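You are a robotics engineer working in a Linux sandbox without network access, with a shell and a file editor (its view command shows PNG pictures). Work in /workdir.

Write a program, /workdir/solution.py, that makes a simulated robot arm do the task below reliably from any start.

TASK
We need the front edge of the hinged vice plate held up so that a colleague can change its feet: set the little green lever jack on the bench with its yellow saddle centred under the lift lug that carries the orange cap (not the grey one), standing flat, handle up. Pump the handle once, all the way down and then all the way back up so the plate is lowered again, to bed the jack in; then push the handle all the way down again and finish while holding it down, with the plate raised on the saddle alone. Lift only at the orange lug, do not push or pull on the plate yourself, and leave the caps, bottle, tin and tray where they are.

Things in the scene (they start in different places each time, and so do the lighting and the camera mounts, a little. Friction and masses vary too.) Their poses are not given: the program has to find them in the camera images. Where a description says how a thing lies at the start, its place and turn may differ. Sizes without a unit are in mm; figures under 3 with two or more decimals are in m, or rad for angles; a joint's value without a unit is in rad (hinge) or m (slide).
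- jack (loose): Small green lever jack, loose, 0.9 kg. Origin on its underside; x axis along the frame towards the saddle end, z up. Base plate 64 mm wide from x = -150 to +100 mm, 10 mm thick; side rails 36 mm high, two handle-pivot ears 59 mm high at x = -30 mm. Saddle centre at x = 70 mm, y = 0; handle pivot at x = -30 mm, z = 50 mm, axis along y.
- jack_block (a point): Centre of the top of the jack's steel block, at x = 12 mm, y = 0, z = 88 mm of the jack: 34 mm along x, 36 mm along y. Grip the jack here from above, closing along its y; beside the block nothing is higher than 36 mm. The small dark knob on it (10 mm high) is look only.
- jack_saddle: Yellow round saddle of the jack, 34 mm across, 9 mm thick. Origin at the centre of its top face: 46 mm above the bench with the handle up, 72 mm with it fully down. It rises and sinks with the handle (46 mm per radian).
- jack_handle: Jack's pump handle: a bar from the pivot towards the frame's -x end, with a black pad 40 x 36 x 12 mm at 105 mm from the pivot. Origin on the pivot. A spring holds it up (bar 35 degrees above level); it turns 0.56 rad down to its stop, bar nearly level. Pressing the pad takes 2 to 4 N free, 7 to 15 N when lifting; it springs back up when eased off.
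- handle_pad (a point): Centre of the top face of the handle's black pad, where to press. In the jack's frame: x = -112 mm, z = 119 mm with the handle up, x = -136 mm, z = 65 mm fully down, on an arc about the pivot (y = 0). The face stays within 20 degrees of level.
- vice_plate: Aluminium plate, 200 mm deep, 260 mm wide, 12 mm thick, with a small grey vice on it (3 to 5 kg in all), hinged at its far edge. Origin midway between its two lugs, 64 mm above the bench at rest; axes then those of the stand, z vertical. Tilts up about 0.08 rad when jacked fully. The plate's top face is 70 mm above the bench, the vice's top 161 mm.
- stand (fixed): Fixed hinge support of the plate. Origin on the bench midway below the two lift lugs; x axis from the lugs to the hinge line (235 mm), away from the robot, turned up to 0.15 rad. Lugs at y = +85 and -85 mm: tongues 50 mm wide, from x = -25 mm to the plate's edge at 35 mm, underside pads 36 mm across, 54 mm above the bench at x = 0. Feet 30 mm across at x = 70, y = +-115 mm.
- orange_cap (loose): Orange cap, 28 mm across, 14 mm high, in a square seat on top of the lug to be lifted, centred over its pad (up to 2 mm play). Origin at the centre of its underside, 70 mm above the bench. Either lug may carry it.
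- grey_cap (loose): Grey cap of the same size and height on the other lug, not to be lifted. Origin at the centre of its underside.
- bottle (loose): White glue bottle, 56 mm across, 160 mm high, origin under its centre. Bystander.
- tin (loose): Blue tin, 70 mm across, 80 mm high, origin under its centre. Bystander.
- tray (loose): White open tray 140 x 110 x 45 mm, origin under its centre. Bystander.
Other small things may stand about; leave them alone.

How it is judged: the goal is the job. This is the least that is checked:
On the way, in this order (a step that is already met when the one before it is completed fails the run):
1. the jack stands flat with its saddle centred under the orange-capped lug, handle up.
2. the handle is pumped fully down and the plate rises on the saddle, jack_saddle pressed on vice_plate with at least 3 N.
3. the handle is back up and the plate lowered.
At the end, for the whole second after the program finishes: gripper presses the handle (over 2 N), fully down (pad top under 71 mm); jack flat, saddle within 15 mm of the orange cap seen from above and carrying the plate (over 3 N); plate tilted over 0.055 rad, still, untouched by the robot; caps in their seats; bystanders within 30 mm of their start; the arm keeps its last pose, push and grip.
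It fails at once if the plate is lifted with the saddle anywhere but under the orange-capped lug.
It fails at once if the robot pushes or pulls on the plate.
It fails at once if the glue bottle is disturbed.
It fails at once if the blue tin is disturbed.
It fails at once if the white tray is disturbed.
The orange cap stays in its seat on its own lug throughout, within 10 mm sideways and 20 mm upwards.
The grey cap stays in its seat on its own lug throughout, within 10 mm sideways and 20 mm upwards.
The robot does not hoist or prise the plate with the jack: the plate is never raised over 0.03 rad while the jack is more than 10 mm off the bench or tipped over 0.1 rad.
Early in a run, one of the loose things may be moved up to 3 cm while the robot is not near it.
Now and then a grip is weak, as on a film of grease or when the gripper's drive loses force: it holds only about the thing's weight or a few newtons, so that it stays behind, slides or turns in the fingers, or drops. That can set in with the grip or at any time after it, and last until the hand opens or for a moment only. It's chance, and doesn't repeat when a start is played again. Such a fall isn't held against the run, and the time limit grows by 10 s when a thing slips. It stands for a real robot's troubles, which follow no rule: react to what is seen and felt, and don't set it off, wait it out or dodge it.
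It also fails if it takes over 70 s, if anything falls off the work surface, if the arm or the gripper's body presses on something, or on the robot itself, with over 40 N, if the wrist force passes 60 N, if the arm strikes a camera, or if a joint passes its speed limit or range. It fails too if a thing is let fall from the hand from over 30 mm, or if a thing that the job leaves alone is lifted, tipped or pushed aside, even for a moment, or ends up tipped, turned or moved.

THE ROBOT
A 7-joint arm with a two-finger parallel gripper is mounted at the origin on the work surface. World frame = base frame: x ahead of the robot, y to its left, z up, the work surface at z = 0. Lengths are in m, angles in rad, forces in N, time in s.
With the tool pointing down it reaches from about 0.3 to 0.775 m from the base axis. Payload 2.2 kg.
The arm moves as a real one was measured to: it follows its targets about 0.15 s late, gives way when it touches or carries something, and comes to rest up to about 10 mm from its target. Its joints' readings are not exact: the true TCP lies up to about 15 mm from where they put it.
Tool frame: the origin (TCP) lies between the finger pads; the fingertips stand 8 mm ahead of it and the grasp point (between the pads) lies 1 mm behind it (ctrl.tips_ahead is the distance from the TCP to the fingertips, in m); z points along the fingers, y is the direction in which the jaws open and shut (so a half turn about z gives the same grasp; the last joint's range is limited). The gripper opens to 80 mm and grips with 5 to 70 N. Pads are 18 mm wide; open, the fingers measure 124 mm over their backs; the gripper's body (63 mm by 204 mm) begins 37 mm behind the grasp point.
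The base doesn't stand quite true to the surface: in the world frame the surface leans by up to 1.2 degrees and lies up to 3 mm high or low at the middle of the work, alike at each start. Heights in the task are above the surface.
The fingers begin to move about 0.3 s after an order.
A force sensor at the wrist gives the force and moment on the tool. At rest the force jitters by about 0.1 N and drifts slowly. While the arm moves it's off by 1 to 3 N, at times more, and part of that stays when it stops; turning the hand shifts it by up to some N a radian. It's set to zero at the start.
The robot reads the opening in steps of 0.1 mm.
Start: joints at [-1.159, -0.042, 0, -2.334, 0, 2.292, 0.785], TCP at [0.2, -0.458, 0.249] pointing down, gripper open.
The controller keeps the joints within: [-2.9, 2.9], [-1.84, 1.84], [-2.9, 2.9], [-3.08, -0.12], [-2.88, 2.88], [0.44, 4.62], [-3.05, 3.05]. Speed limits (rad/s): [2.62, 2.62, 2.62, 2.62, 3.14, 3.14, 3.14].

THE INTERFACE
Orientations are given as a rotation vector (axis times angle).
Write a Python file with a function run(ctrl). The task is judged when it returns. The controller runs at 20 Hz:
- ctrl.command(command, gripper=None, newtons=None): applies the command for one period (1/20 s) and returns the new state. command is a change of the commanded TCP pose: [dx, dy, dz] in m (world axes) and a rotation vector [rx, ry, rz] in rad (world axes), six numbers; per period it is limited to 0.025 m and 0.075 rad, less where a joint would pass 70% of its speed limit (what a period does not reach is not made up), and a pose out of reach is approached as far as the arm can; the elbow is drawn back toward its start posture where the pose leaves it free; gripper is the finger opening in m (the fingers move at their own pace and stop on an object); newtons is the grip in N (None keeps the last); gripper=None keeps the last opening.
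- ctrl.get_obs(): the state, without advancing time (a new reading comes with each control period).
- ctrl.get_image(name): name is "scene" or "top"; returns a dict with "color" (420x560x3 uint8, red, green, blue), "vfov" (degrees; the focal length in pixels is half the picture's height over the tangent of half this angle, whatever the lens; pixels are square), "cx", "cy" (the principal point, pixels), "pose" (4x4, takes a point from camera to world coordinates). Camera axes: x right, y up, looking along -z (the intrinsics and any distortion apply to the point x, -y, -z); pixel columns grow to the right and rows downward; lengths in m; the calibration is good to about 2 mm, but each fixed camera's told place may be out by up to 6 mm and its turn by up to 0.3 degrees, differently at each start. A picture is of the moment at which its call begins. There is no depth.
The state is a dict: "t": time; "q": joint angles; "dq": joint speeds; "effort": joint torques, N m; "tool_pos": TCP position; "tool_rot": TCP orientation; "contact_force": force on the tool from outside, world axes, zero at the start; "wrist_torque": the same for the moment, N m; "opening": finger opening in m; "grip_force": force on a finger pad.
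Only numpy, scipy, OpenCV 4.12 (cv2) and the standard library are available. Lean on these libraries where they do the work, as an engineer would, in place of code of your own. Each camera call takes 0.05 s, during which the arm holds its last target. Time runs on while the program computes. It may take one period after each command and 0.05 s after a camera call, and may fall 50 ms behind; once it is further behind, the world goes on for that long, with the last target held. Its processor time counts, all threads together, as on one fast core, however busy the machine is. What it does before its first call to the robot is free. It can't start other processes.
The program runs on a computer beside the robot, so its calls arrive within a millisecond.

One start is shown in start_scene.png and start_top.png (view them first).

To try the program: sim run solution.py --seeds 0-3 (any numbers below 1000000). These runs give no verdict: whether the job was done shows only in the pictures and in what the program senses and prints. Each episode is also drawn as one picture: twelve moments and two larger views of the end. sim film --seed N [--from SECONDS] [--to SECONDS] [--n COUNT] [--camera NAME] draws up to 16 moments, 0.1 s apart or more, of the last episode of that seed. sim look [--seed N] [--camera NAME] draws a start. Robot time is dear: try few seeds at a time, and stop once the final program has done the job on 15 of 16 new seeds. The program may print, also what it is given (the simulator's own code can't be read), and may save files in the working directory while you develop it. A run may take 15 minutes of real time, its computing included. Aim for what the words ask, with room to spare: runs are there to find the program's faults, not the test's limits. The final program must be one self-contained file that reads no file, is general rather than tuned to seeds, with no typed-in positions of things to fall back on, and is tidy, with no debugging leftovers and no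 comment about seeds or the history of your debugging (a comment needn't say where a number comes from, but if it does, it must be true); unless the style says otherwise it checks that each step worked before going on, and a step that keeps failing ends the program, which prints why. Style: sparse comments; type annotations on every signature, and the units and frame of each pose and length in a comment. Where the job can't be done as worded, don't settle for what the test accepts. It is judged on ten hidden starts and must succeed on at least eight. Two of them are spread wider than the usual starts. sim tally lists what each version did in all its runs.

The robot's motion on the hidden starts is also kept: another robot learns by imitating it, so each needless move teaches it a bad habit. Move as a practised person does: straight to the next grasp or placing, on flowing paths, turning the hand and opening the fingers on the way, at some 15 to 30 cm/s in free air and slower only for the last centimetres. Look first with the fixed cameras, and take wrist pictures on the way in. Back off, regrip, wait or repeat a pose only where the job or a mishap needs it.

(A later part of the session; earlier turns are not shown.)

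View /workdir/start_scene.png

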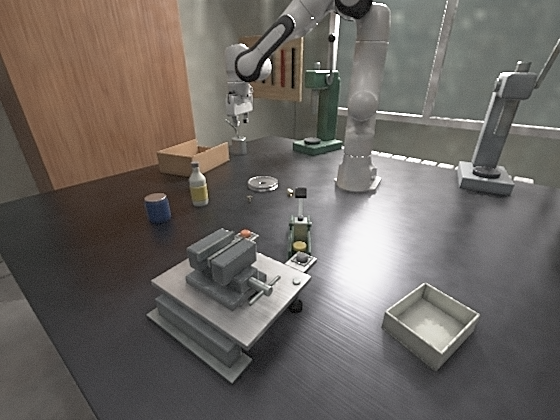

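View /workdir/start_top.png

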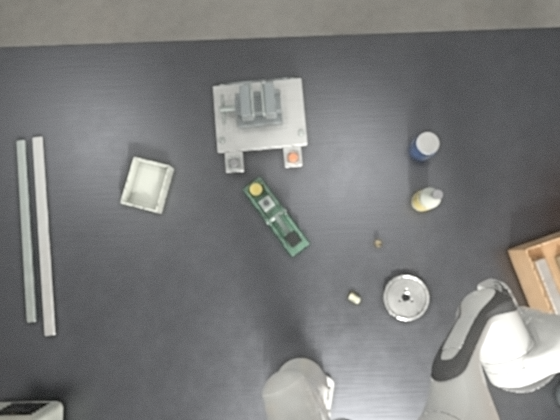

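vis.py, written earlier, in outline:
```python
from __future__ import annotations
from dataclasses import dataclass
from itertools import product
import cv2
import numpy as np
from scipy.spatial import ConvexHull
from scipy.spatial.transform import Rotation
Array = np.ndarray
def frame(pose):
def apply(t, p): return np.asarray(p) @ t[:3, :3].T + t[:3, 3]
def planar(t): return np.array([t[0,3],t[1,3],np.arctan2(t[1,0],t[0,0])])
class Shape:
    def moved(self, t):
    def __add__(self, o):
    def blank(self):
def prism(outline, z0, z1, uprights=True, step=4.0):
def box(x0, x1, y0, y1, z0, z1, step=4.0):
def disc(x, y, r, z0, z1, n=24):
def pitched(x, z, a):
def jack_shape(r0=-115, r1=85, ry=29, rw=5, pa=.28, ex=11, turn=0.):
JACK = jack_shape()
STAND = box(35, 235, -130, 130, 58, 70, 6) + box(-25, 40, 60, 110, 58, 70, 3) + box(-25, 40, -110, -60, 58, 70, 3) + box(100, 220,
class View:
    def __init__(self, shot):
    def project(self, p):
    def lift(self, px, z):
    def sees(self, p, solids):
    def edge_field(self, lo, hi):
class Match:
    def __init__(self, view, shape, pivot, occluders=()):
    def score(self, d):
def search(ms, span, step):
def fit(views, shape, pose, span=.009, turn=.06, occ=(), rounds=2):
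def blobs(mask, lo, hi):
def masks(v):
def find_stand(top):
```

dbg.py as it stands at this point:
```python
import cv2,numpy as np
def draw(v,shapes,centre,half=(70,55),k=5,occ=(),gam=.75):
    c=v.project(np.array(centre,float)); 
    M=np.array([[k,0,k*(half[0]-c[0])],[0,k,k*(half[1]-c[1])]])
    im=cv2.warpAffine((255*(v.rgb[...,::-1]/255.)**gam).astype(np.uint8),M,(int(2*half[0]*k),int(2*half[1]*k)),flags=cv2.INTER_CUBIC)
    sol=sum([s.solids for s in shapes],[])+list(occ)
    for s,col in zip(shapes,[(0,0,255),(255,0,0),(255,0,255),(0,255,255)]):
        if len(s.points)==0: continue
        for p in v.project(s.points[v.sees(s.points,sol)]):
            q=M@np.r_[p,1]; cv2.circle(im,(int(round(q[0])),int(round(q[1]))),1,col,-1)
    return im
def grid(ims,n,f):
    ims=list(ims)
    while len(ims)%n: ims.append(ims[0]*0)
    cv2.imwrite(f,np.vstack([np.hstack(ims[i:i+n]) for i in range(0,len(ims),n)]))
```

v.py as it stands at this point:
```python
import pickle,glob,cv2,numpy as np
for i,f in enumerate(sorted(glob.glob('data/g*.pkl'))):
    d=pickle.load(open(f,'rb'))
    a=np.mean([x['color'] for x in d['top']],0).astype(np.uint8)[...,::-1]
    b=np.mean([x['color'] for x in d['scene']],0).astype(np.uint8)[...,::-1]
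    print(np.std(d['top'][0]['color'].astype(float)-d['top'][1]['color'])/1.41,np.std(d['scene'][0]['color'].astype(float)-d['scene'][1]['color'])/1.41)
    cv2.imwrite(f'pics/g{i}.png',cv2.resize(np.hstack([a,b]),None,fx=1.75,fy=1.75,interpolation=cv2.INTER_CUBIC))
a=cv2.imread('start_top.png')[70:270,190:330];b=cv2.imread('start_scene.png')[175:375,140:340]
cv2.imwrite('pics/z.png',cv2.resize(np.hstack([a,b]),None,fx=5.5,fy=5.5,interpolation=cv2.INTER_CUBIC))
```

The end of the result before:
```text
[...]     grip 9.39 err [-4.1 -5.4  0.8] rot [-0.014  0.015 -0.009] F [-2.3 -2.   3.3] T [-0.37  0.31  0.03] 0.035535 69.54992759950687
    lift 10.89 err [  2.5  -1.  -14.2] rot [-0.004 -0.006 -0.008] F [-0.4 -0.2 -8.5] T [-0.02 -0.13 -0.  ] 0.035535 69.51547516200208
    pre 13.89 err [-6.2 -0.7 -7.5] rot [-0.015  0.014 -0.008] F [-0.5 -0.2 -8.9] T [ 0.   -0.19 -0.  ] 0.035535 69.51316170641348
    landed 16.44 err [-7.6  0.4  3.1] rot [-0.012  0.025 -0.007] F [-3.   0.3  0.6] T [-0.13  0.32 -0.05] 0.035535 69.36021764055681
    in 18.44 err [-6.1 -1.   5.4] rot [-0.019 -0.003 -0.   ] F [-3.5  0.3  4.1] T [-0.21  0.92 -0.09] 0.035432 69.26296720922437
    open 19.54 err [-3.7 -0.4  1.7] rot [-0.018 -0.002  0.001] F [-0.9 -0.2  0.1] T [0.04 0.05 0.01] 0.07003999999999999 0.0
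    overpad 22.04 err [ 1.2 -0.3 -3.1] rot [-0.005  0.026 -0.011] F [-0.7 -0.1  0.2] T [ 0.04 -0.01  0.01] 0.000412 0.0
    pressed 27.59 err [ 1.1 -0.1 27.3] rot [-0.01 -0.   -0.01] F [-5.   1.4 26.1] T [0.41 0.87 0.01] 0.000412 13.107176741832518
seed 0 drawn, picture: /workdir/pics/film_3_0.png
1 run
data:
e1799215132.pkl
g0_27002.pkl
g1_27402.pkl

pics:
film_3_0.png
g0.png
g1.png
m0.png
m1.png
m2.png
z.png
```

```bash
cd /workdir; cat > t3.py <<'E'
from vis import *; from dbg import *; import pickle,glob
np.set_printoptions(precision=1,suppress=True,linewidth=200)
log,shots=pickle.load(open(glob.glob('data/e*.pkl')[0],'rb'))
ims=[];ims2=[]
for tag,o,t,s in shots:
    if tag in('hover','grip','pre','in','overpad','pressed'):
        ims.append(cv2.putText(draw(View(s),[],o['tool_pos']+[0,0,.02],(80,65),4),tag,(5,20),0,.7,(0,0,255),2)); ims2.append(draw(View(t),[],o['tool_pos'],(80,80),2))
cv2.imwrite('pics/z.png',np.vstack([np.hstack(ims[:3]),np.hstack(ims[3:]),np.hstack(ims2)]))
for c,o in log[::3]:
    if 2.5<o['t']<8 or 9.3<o['t']<11 or 14<o['t']<18.5 or o['t']>22.3: print(round(o['t'],2),c[:3]*1e3,(o['tool_pos']-c[:3])*1e3,o['contact_force'],round(o['opening']*1e3,1))
print([(round(o['t'],2),round(o['opening']*1e3),round(o['grip_force'])) for c,o in log if 7.9<o['t']<9.3 or 18.4<o['t']<19.5])
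E
python3 t3.py
```

View /workdir/pics/z.png

View /workdir/pics/film_3_0.png

```text
2.74 [ 360.2 -149.5  249.9] [ 1.4 -2.5 -2.3] [-0.5  0.1 -0.6] 80.5
2.89 [ 363.8 -143.   249.1] [-1.8 -7.9 -1.4] [-0.8 -1.   0.1] 80.5
3.04 [ 371.1 -129.5  247.3] [ -6.5 -15.    0.3] [-0.9 -0.6  0.6] 80.5
3.19 [ 381.7 -110.1  244.8] [-11.9 -20.6   2.8] [-0.9 -1.3  0.4] 80.5
3.34 [395.  -85.6 241.6] [-18.1 -24.7   4.8] [-0.6 -1.4 -0.5] 80.5
3.49 [410.5 -57.2 237.9] [-22.5 -28.1   5.7] [-0.5  0.7 -0.8] 80.5
3.64 [427.5 -25.8 233.8] [-24.8 -31.1   6.8] [-1.9 -0.4 -1.8] 80.5
3.79 [445.7   7.6 229.5] [-26.2 -32.8   7.5] [-0.6 -1.2  0.4] 80.5
3.94 [464.4  42.  225. ] [-27.4 -32.6   8.2] [-1.2  0.9 -1.5] 80.5
4.09 [483.1  76.4 220.5] [-28.2 -32.6   8.9] [-0.3 -0.9  0.5] 80.5
4.24 [501.3 109.8 216.2] [-28.4 -32.3   9.2] [-0.2 -0.7  0.8] 80.5
4.39 [518.4 141.2 212.1] [-27.4 -31.    9.1] [-1.7  1.3 -0.2] 80.5
4.54 [533.8 169.6 208.4] [-25.  -28.    8.2] [ 0.5  1.3 -0.9] 80.5
4.69 [547.1 194.1 205.2] [-21.9 -22.7   6.8] [-1.4 -1.3  0.4] 80.5
4.84 [557.7 213.5 202.7] [-17.9 -17.7   5.1] [-0.6 -0.2 -0.1] 80.5
4.99 [565.  227.  200.9] [-13.8 -12.5   3.3] [0.8 0.1 0.2] 80.5
5.14 [568.6 233.5 200.1] [-9.2 -5.9  1.6] [-1.9 -0.2 -1.8] 80.5
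5.29 [568.8 234.  196.8] [-4.6 -0.3  3.2] [-0.1  0.  -0.2] 80.5
5.44 [568.8 234.  182.6] [-3.3 -1.  14. ] [-0.8  0.   0.9] 80.5
5.59 [568.8 234.  162.5] [-5.5 -2.8 22.3] [-1.5  0.7  1.4] 80.5
5.74 [568.8 234.  142.4] [-7.  -3.2 22.2] [-0.  -0.8  1.4] 80.5
5.89 [568.8 234.  128.2] [-6.6 -2.8 14.1] [-0.6 -1.3  0.7] 80.5
6.04 [568.8 234.  125. ] [-6.1 -2.6  1.9] [ 0.  -0.1 -0.5] 80.5
6.19 [568.8 234.  125. ] [-5.3 -2.4 -1.6] [-0.6 -0.2 -0.1] 80.5
6.34 [568.8 234.  125. ] [-4.3 -2.2 -1.3] [-0.6  0.   0.1] 80.5
6.59 [568.8 234.  123.5] [-3.8 -2.7 -0.3] [-0.7  0.1 -0.1] 80.5
6.74 [568.8 234.  116.7] [-3.6 -3.3  6.1] [-0.6  0.1  0.1] 80.5
6.89 [568.8 234.  106.3] [-3.7 -3.9 13.5] [-0.5 -0.2  1.6] 80.5
7.04 [568.8 234.   94.5] [-4.4 -4.1 14.7] [-0.6 -0.5  0.6] 80.5
7.19 [568.8 234.   83.4] [-4.9 -4.3 12.2] [-0.6  0.3  0.8] 80.5
7.34 [568.8 234.   75.2] [-5.4 -4.6  8.8] [ 0.4 -0.5 -0.1] 80.5
7.49 [568.8 234.   72. ] [-5.8 -4.6  4.1] [-0.6  0.2  0.3] 80.5
7.64 [568.8 234.   72. ] [-5.8 -4.5  1. ] [-0.6  0.1 -0.3] 80.5
7.79 [568.8 234.   72. ] [-5.3 -4.2  1.3] [-0.4  0.3  0. ] 80.5
9.39 [568.8 234.   72. ] [-4.1 -5.4  0.8] [-2.3 -2.   3.3] 35.5
9.64 [568.8 234.   73.7] [-4.  -5.3 -0.9] [-1.9 -2.2  2.8] 35.5
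9.79 [568.8 234.   78. ] [-3.9 -5.2 -5.1] [-1.6 -1.6 -0.3] 35.5
9.94 [568.8 234.   83.9] [ -3.8  -4.9 -10.9] [-0.4 -0.7 -5.7] 35.5
10.09 [568.8 234.   90.1] [ -3.8  -3.9 -16.8] [-0.7 -0.3 -8.2] 35.5
10.24 [568.8 234.   95.6] [ -1.8  -2.4 -20.1] [-1.2  0.5 -8.8] 35.5
10.39 [568.8 234.   99.2] [  0.5  -1.8 -18.8] [-0.4  0.1 -9.1] 35.5
10.54 [568.8 234.  100. ] [  2.2  -1.2 -15.1] [ 0.2 -0.3 -8.1] 35.5
10.69 [568.8 234.  100. ] [  2.6  -0.9 -14.1] [-0.3 -0.1 -8.7] 35.5
10.84 [568.8 234.  100. ] [  2.5  -1.  -14.2] [-0.4 -0.1 -8.8] 35.5
14.04 [ 568.5 -133.7   99.3] [-6.2 -0.7 -6.7] [-0.6 -0.1 -8.8] 35.5
14.19 [ 568.5 -133.7   97.2] [-6.3 -0.7 -4.9] [-0.6 -0.3 -8.6] 35.5
14.34 [ 568.5 -133.7   95.1] [-7.  -0.4 -4.6] [-0.6 -0.2 -8.5] 35.5
14.49 [ 568.5 -133.7   93. ] [-7.8 -0.1 -4.9] [-0.7 -0.1 -8.6] 35.5
14.64 [ 568.5 -133.7   90.9] [-8.1  0.1 -4.7] [-0.7 -0.5 -8.8] 35.5
14.79 [ 568.5 -133.7   88.8] [-8.3  0.2 -4.5] [-0.7 -0.3 -8.5] 35.5
14.94 [ 568.5 -133.7   86.7] [-8.4  0.3 -4.4] [-0.9 -0.6 -8.7] 35.5
15.09 [ 568.5 -133.7   84.6] [-8.4  0.4 -4.4] [-1.   0.1 -8.5] 35.5
15.24 [ 568.5 -133.7   82.5] [-8.4  0.4 -4.4] [-0.4  0.  -8.8] 35.5
15.39 [ 568.5 -133.7   80.4] [-8.4  0.5 -4.3] [-1.3 -0.1 -6.4] 35.5
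15.54 [ 568.5 -133.7   78.3] [-7.9  0.5 -2.3] [-1.5 -0.1 -5.6] 35.5
15.69 [ 568.5 -133.7   76.2] [-7.8  0.5 -0.2] [-1.9  0.  -3.8] 35.5
15.84 [ 568.5 -133.7   74.1] [-7.7  0.4  1.8] [-2.2  0.4 -1.8] 35.5
15.99 [ 568.5 -133.7   72.7] [-7.6  0.5  3.1] [-2.9  0.4  0.5] 35.5
16.14 [ 568.5 -133.7   72.7] [-7.6  0.4  3.1] [-2.8  0.5  0.8] 35.5
16.29 [ 568.5 -133.7   72.7] [-7.6  0.4  3.1] [-3.   0.5  0.7] 35.5
16.44 [ 568.5 -133.7   72.7] [-7.6  0.4  3.1] [-3.   0.3  0.6] 35.5
16.69 [ 570.5 -134.    72.7] [-9.6  0.7  3.1] [-3.1  0.6  0.7] 35.5
16.84 [ 575.9 -134.8   72.7] [-14.1   1.4   3.2] [-2.7  0.3 -0.2] 35.5
16.99 [ 583.9 -136.    72.7] [-17.    1.8   3.3] [-3.  -0.1  0.1] 35.5
17.14 [ 593.6 -137.5   72.7] [-18.1   1.8   3.6] [-2.7  0.9  1.2] 35.5
17.29 [ 604.1 -139.1   72.7] [-18.1   1.7   3.9] [-3.5  0.2  1.5] 35.5
17.44 [ 614.7 -140.7   72.7] [-18.4   1.5   4.2] [-3.3 -0.2  0.4] 35.5
17.59 [ 624.3 -142.2   72.7] [-17.7   1.3   4.5] [-3.3  0.8  1.5] 35.5
17.74 [ 632.3 -143.4   72.7] [-15.9   0.9   4.8] [-3.8 -0.   2.5] 35.4
17.89 [ 637.7 -144.2   72.7] [-13.1   0.3   5.1] [-2.9  1.3  3.1] 35.4
18.04 [ 639.7 -144.5   72.7] [-9.2 -0.4  5.3] [-3.4  0.2  4.1] 35.4
18.19 [ 639.7 -144.5   72.7] [-6.5 -1.   5.4] [-3.7 -0.   4.3] 35.4
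18.34 [ 639.7 -144.5   72.7] [-6.2 -1.   5.4] [-3.6  0.2  4.2] 35.4
22.39 [ 517.1 -125.8  147.6] [ 0.3 -0.1  8.1] [-0.7  0.3  0.2] 0.4
22.54 [ 517.1 -125.8  135.6] [-2.9  0.7 14.5] [-1.1  0.3  0.3] 0.4
22.69 [ 517.1 -125.8  127.6] [-5.1  1.2 11.3] [-4.8  0.2  5.8] 0.4
22.84 [ 516.5 -125.7  126.2] [-5.4  1.   6. ] [-2.9  0.7  3.5] 0.4
22.99 [ 514.5 -125.4  123.7] [-3.4  0.6  6.8] [-3.5  0.5  3.6] 0.4
23.14 [ 512.6 -125.1  121.1] [-2.5  0.5  7.7] [-2.5  0.3  3.6] 0.4
23.29 [ 510.7 -124.9  118.5] [-2.1  0.4  7.6] [-2.1  0.3  3.4] 0.4
23.44 [ 509.  -124.6  115.8] [-1.8  0.3  7.4] [-2.3  0.6  5.1] 0.4
23.59 [ 507.3 -124.3  113.1] [-0.3  0.1  9.7] [-2.7  0.6  9.6] 0.4
23.74 [ 505.7 -124.1  110.3] [ 1.  -0.1 11.8] [-2.7  0.6 11.2] 0.4
23.89 [ 504.2 -123.9  107.4] [ 1.8 -0.2 13.5] [-1.   0.2 10.2] 0.4
24.04 [ 502.8 -123.7  104.6] [ 2.5 -0.2 15. ] [-0.2  0.3  9.6] 0.4
24.19 [ 501.4 -123.5  101.7] [ 2.9 -0.3 15.7] [ 0.3 -0.  10. ] 0.4
24.34 [ 500.2 -123.3   98.7] [ 2.9 -0.3 15.7] [ 0.2 -0.4 10.6] 0.4
24.49 [ 499.  -123.1   95.7] [ 2.9 -0.3 15.7] [ 0.  -0.3 10.2] 0.4
24.64 [ 497.9 -122.9   92.7] [ 3.  -0.3 16. ] [ 0.2  0.5 10.5] 0.4
24.79 [ 497.  -122.8   89.6] [ 3.1 -0.3 16.4] [-0.4 -0.3 10.8] 0.4
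24.94 [ 496.1 -122.6   86.5] [ 3.1 -0.4 16.7] [ 0.3  0.4 10.5] 0.4
25.09 [ 495.3 -122.5   83.4] [ 3.  -0.4 16.8] [ 0.3  0.3 10.5] 0.4
25.24 [ 494.6 -122.4   80.3] [ 2.9 -0.4 16.9] [ 0.5 -0.7 11.2] 0.4
25.39 [ 494.  -122.3   77.1] [ 2.8 -0.3 17. ] [-0.1  0.1 11. ] 0.4
25.54 [ 493.4 -122.2   74. ] [ 2.7 -0.3 17.1] [ 0.3 -0.1 10.9] 0.4
25.69 [ 493.3 -122.2   70.9] [ 2.3 -0.3 17. ] [-0.7  0.1 11.5] 0.4
25.84 [ 493.3 -122.2   67.9] [ 1.9 -0.2 17. ] [-0.3 -0.1 11.5] 0.4
25.99 [ 493.3 -122.2   64.9] [ 1.5 -0.2 17.1] [-0.9  0.  11.6] 0.4
26.14 [ 493.3 -122.2   61.9] [ 1.3 -0.1 17.3] [-1.9  0.4 15.9] 0.4
26.29 [ 493.3 -122.2   58.9] [ 1.2 -0.1 20.1] [-2.8  0.7 17.2] 0.4
26.44 [ 493.3 -122.2   55.9] [ 1.2 -0.1 23. ] [-2.9  0.6 19.2] 0.4
26.59 [ 493.3 -122.2   52.9] [ 1.2 -0.1 25.7] [-4.   0.9 22.2] 0.4
26.74 [ 493.3 -122.2   50.9] [ 1.1 -0.1 27.4] [-4.7  1.2 24.9] 0.4
26.89 [ 493.3 -122.2   50.9] [ 1.1 -0.1 27.3] [-5.   1.5 26. ] 0.4
27.04 [ 493.3 -122.2   50.9] [ 1.1 -0.1 27.3] [-5.1  1.3 26.2] 0.4
27.19 [ 493.3 -122.2   50.9] [ 1.1 -0.1 27.3] [-5.1  1.3 26.1] 0.4
27.34 [ 493.3 -122.2   50.9] [ 1.1 -0.1 27.3] [-5.   1.4 26.1] 0.4
27.49 [ 493.3 -122.2   50.9] [ 1.1 -0.1 27.3] [-4.9  1.5 26.1] 0.4
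[(8.04, 81, 0), (8.09, 81, 0), (8.14, 81, 0), (8.19, 81, 0), (8.24, 81, 0), (8.29, 81, 0), (8.34, 78, 0), (8.39, 74, 0), (8.44, 70, 0), (8.49, 65, 0), (8.54, 60, 0), (8.59, 55, 1), (8.64, 50, 1), (8.69, 45, 1), (8.74, 40, 1), (8.79, 36, 70), (8.84, 36, 70), (8.89, 36, 70), (8.94, 36, 70), (8.99, 36, 70), (9.04, 36, 70), (9.09, 36, 70), (9.14, 36, 70), (9.19, 36, 70), (9.24, 36, 70), (9.29, 36, 70), (18.44, 35, 69), (18.59, 35, 69), (18.64, 35, 69), (18.69, 35, 69), (18.74, 35, 69), (18.79, 35, 69), (18.84, 35, 69), (18.89, 38, 1), (18.94, 42, 0), (18.99, 46, 0), (19.04, 51, 0), (19.09, 56, 0), (19.14, 61, 0), (19.19, 66, 0), (19.24, 69, 0), (19.29, 70, 0), (19.34, 70, 0), (19.39, 70, 0), (19.44, 70, 0), (19.49, 70, 0)]
```

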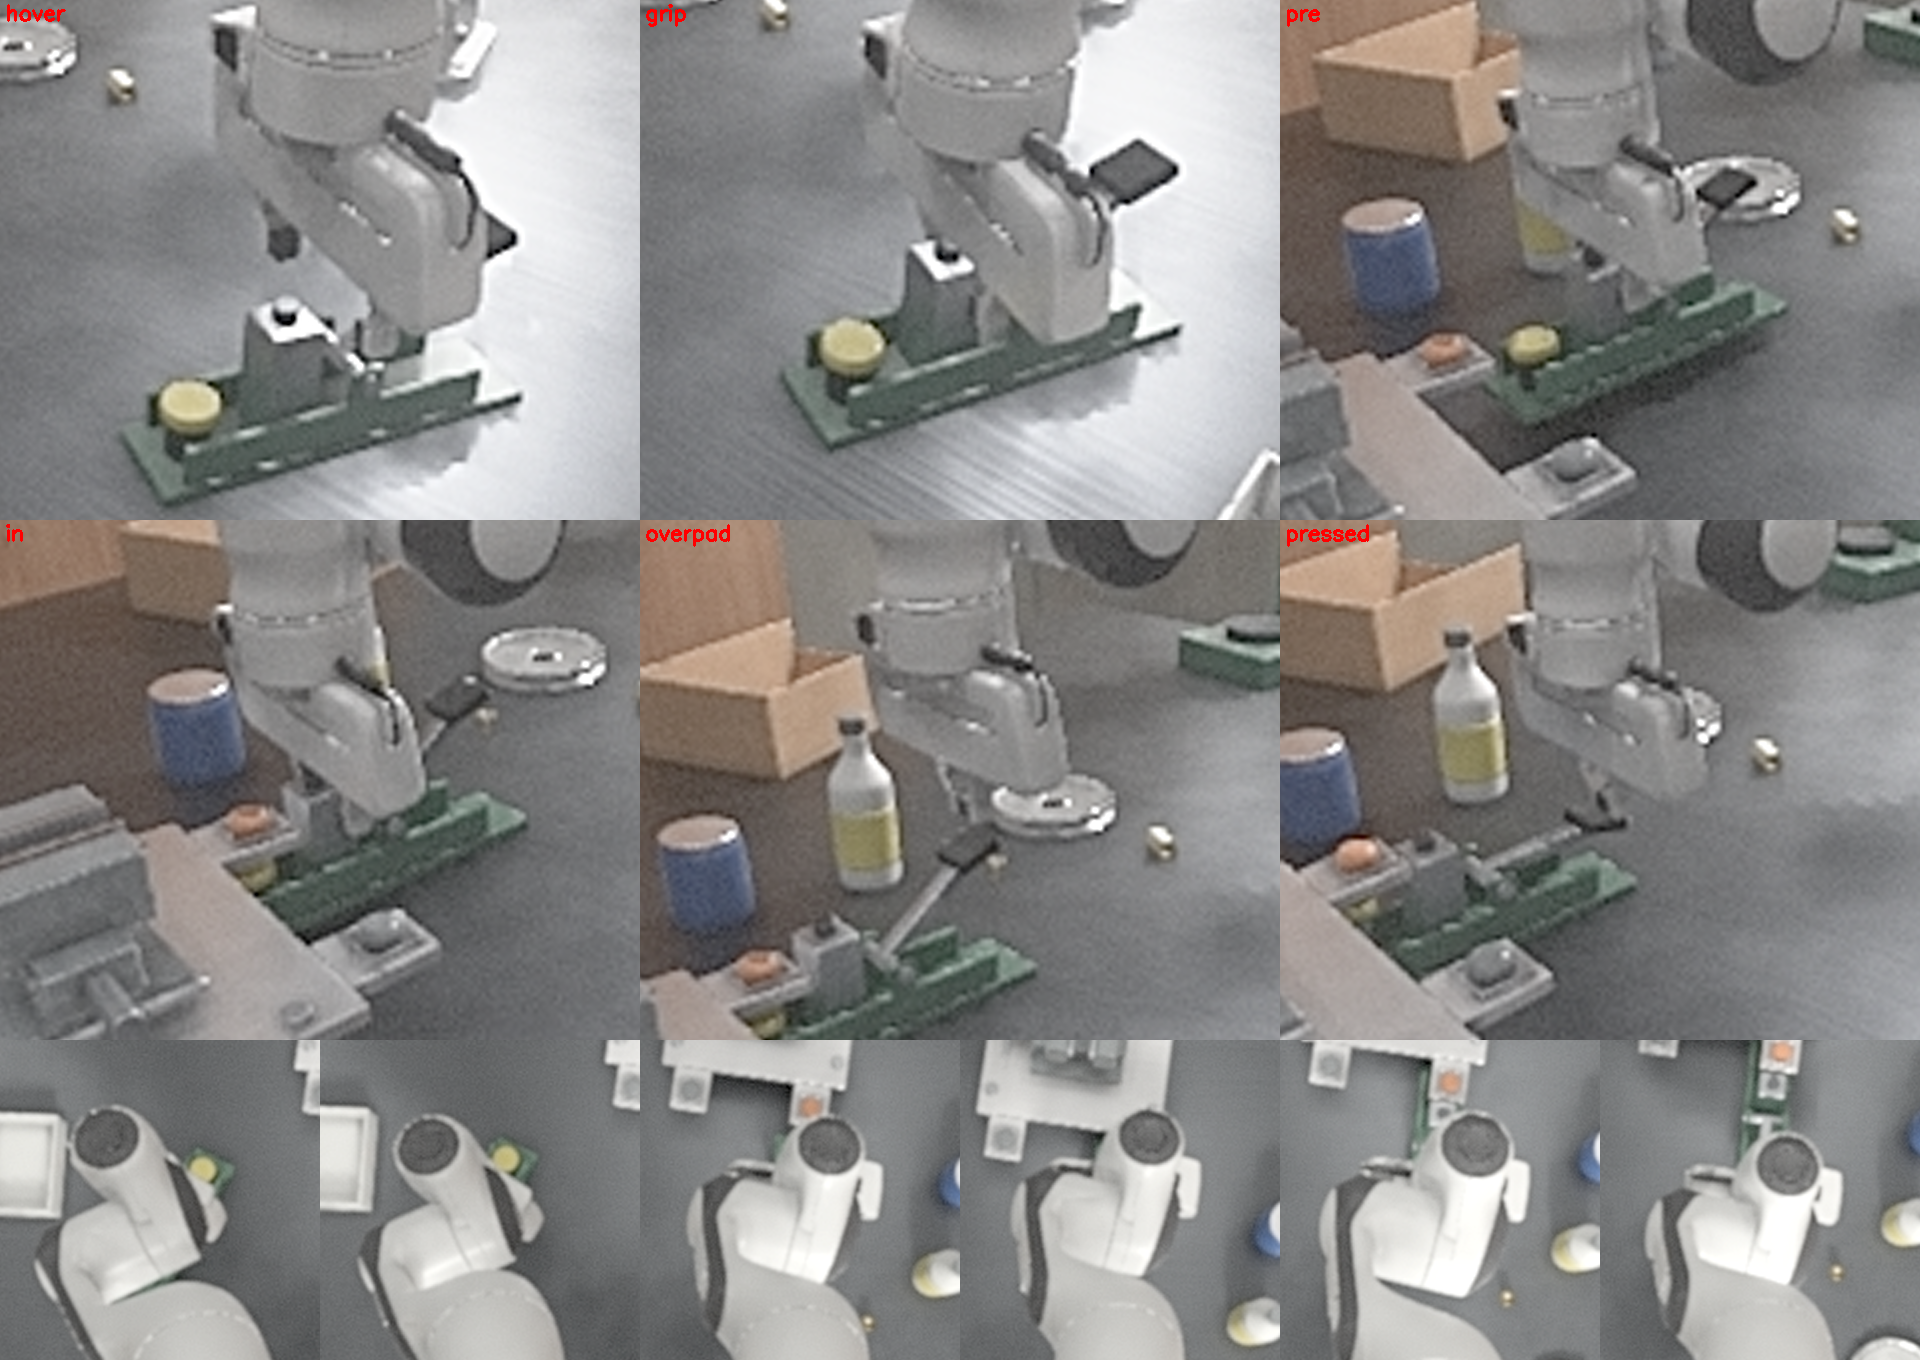

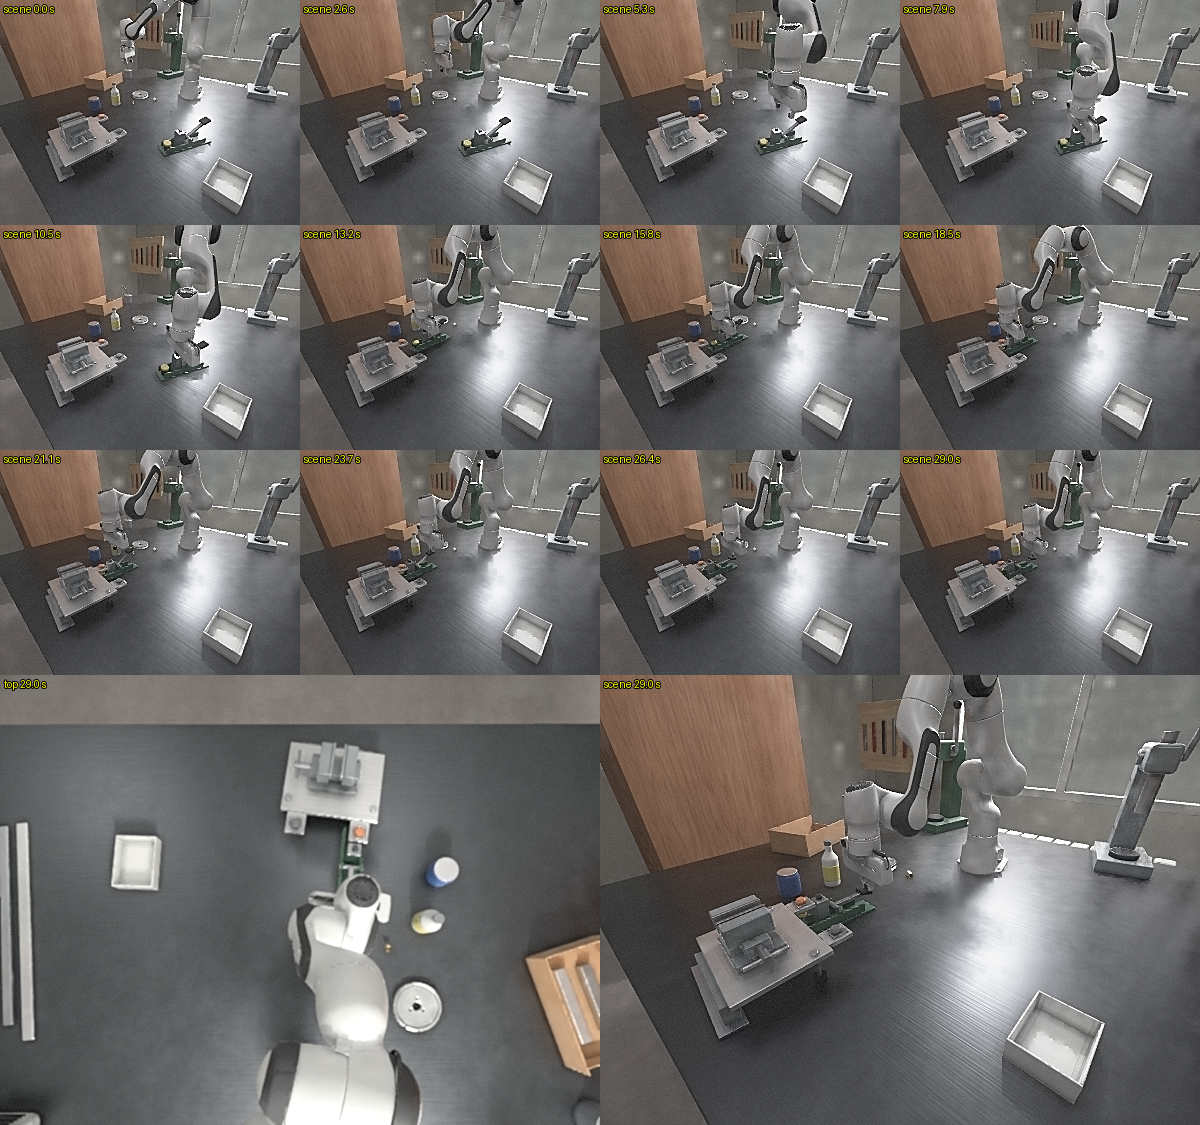

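```bash
cd /workdir; cat > t4.py <<'E'
from vis import *; from dbg import *; import pickle,glob
from scipy.optimize import least_squares
np.set_printoptions(precision=1,suppress=True,linewidth=200)
log,shots=pickle.load(open(glob.glob('data/e*.pkl')[0],'rb'))
def T(o):
    t=np.eye(4);t[:3,:3]=Rotation.from_rotvec(o['tool_rot']).as_matrix();t[:3,3]=o['tool_pos'];return t
ims=[];D=[]
for tag,o,t,s in shots:
    v=View(t); c=apply(T(o),[0,0,-.29]); best=[]
    for r in range(26,46):
        sh=disc(0,0,r,-290,-289.9,48).moved(T(o)); sh.solids=[]
        d,sc=search([Match(v,sh,c)],[.03,.03],[.002,.002]); best.append((sc,r,d))
    sc,r,d=max(best,key=lambda b:b[0]); print(tag,round(sc,2),r,d*1e3,[round(b[0],1) for b in best])
    D.append((v,T(o),v.project(c+[*d,0])))
    if tag in('mid','hover','grip','pre','overpad','pressed'):
        sh=disc(0,0,r,-290,-289.9,48).moved(T(o)); sh.solids=[]
        w=o['opening']*500
        hand=(box(-31,31,-102,102,-104,-38)+disc(0,0,44,-290,-110)+box(-9,9,w,w+14,-38,8)+box(-9,9,-w-14,-w,-38,8)).moved(T(o))
        ims.append(np.vstack([draw(v,[sh],c,(40,40),4),draw(View(s),[hand],o['tool_pos']+[0,0,.15],(50,125),3.2)]))
grid(ims,6,'pics/z.png')
f=lambda x: np.concatenate([v.project(apply(t,[0,0,-x[2]])+[x[0],x[1],0])-p for v,t,p in D[1:]])
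r=least_squares(f,[0,0,.29]);print(r.x*1e3,r.fun)
sc=View(shots[0][3]); st,*_=find_stand(View(shots[0][2])); st2,_=fit([sc],STAND,st,.03,.025); S=STAND.moved(frame(st2))
for tag,o,t,s in shots[3:10]:
    v=View(s); p=planar(T(o)); p[:2]=apply(T(o),[-.012,0,0])[:2]
    hand=(box(-31,31,-102,102,-104,-38)+box(-11,11,-45,45,-38,8)).moved(T(o))
    j,sj=fit([v],JACK,p,.024,.05,S.solids+hand.solids)
    d,s6=search([Match(v,JACK.moved(frame(j)),np.r_[j[:2],.05],S.solids+hand.solids)],[.018,.018,.014,0],[.003,.003,.002,.02])
    print(tag,round(sj,2),(j-p)*1e3,'| free z',round(s6,2),(j[:2]+d[:2]-p[:2])*1e3,round(d[2]*1e3,1),round(o['tool_pos'][2]*1e3,1),'saddle in stand',apply(np.linalg.inv(frame(st2))@frame(j),[.07,0,0])*1e3)
tag,o,t,s=shots[-1]
v=View(t);j,sj=fit([v],jack_shape(turn=.56),np.r_[apply(frame(st),[-.07,-.085,0])[:2],st[2]],.015,.05,STAND.moved(frame(st)).solids+(box(-31,31,-102,102,-104,-38)+disc(0,0,48,-290,-110)+box(-300,0,-130,60,-290,-150)).moved(T(o)).solids)
print('top',sj,apply(np.linalg.inv(frame(st))@frame(j),[.07,0,0])*1e3)
E
OPENBLAS_NUM_THREADS=1 python3 t4.py
```

View /workdir/pics/z.png

```text
start 0.07 26 [-12.   32.5] [0.1, 0.1, 0.1, 0.1, 0.0, 0.0, 0.0, 0.0, 0.0, 0.0, 0.0, 0.0, 0.0, 0.0, 0.0, 0.0, 0.0, 0.0, 0.0, 0.0]
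mid 0.82 32 [4.5 3. ] [0.5, 0.5, 0.6, 0.6, 0.6, 0.8, 0.8, 0.8, 0.7, 0.6, 0.5, 0.4, 0.4, 0.4, 0.4, 0.4, 0.4, 0.3, 0.4, 0.4]
hover 0.74 31 [ 2.  -2.5] [0.5, 0.5, 0.6, 0.6, 0.7, 0.7, 0.6, 0.6, 0.6, 0.5, 0.5, 0.5, 0.4, 0.4, 0.3, 0.4, 0.4, 0.4, 0.4, 0.3]
down 0.78 31 [ 1.2 -2.8] [0.5, 0.5, 0.6, 0.7, 0.8, 0.8, 0.7, 0.7, 0.6, 0.5, 0.5, 0.5, 0.4, 0.4, 0.4, 0.4, 0.4, 0.4, 0.4, 0.4]
grip 0.8 31 [ 1.2 -2.8] [0.5, 0.5, 0.6, 0.7, 0.8, 0.8, 0.7, 0.7, 0.6, 0.6, 0.5, 0.5, 0.4, 0.4, 0.4, 0.4, 0.4, 0.4, 0.4, 0.4]
lift 0.79 31 [ 1.2 -3. ] [0.5, 0.6, 0.6, 0.7, 0.8, 0.8, 0.7, 0.7, 0.6, 0.6, 0.5, 0.5, 0.5, 0.4, 0.4, 0.5, 0.4, 0.4, 0.4, 0.3]
pre 0.84 31 [0.5 3. ] [0.5, 0.6, 0.6, 0.7, 0.8, 0.8, 0.8, 0.6, 0.5, 0.5, 0.4, 0.3, 0.3, 0.3, 0.3, 0.3, 0.3, 0.3, 0.3, 0.3]
landed 0.84 31 [0.5 3.3] [0.5, 0.6, 0.6, 0.7, 0.8, 0.8, 0.7, 0.6, 0.5, 0.4, 0.4, 0.3, 0.3, 0.3, 0.3, 0.3, 0.3, 0.3, 0.3, 0.3]
in 0.83 30 [-0.2  3.3] [0.6, 0.6, 0.6, 0.7, 0.8, 0.8, 0.7, 0.6, 0.6, 0.5, 0.4, 0.4, 0.4, 0.3, 0.3, 0.3, 0.3, 0.3, 0.2, 0.2]
open 0.84 31 [-0.2  3. ] [0.6, 0.6, 0.6, 0.7, 0.8, 0.8, 0.8, 0.6, 0.5, 0.5, 0.4, 0.4, 0.3, 0.3, 0.3, 0.3, 0.3, 0.3, 0.2, 0.2]
overpad 0.84 31 [1.8 2.8] [0.5, 0.5, 0.6, 0.6, 0.8, 0.8, 0.8, 0.7, 0.6, 0.5, 0.4, 0.4, 0.3, 0.3, 0.3, 0.3, 0.3, 0.3, 0.3, 0.2]
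pressed 0.89 31 [1.8 2.8] [0.5, 0.5, 0.6, 0.6, 0.8, 0.9, 0.8, 0.7, 0.7, 0.6, 0.5, 0.4, 0.4, 0.4, 0.4, 0.4, 0.4, 0.3, 0.3, 0.3]
[  4.5   0.7 276.8] [-0.5  0.2  0.1  0.6  0.   0.1  0.   0.1 -0.1 -0.   0.1 -0.3  0.3 -0.2  0.2 -0.3  0.1 -0.3 -0.1  0.2  0.1 -0.3]
down 0.49 [ -7.5 -20.6 -12.5] | free z 0.49 [ -7.5 -20.6] 0.0 73.3 saddle in stand [-129.7  246.6    0. ]
grip 0.47 [ -2.6 -10.5  25. ] | free z 0.47 [ -2.6 -10.5] 0.0 72.8 saddle in stand [-124.5  258.1    0. ]
lift 0.38 [-15.  -16.9  -3.1] | free z 0.41 [ -7.9 -13.1] 7.5 85.8 saddle in stand [-130.6  253.5    0. ]
pre 0.3 [-20.2 -32.2 -43.7] | free z 0.3 [-13.1 -23.6] 6.5 92.5 saddle in stand [ -83.4 -110.4    0. ]
landed 0.31 [ 2.2 -2.6 37.5] | free z 0.31 [4.5 0.4] 2.3 75.8 saddle in stand [-67.1 -71.    0. ]
in 0.27 [ -4.5 -14.2  25. ] | free z 0.27 [-10.9 -23.6] -7.2 78.1 saddle in stand [  1.6 -85.2   0. ]
open 0.29 [ 1.1 -2.3 43.8] | free z 0.3 [7.9 7.1] 7.2 74.4 saddle in stand [  7.7 -70.1   0. ]
top 0.3221120238304138 [ 12.2 -78.4   0. ]
```

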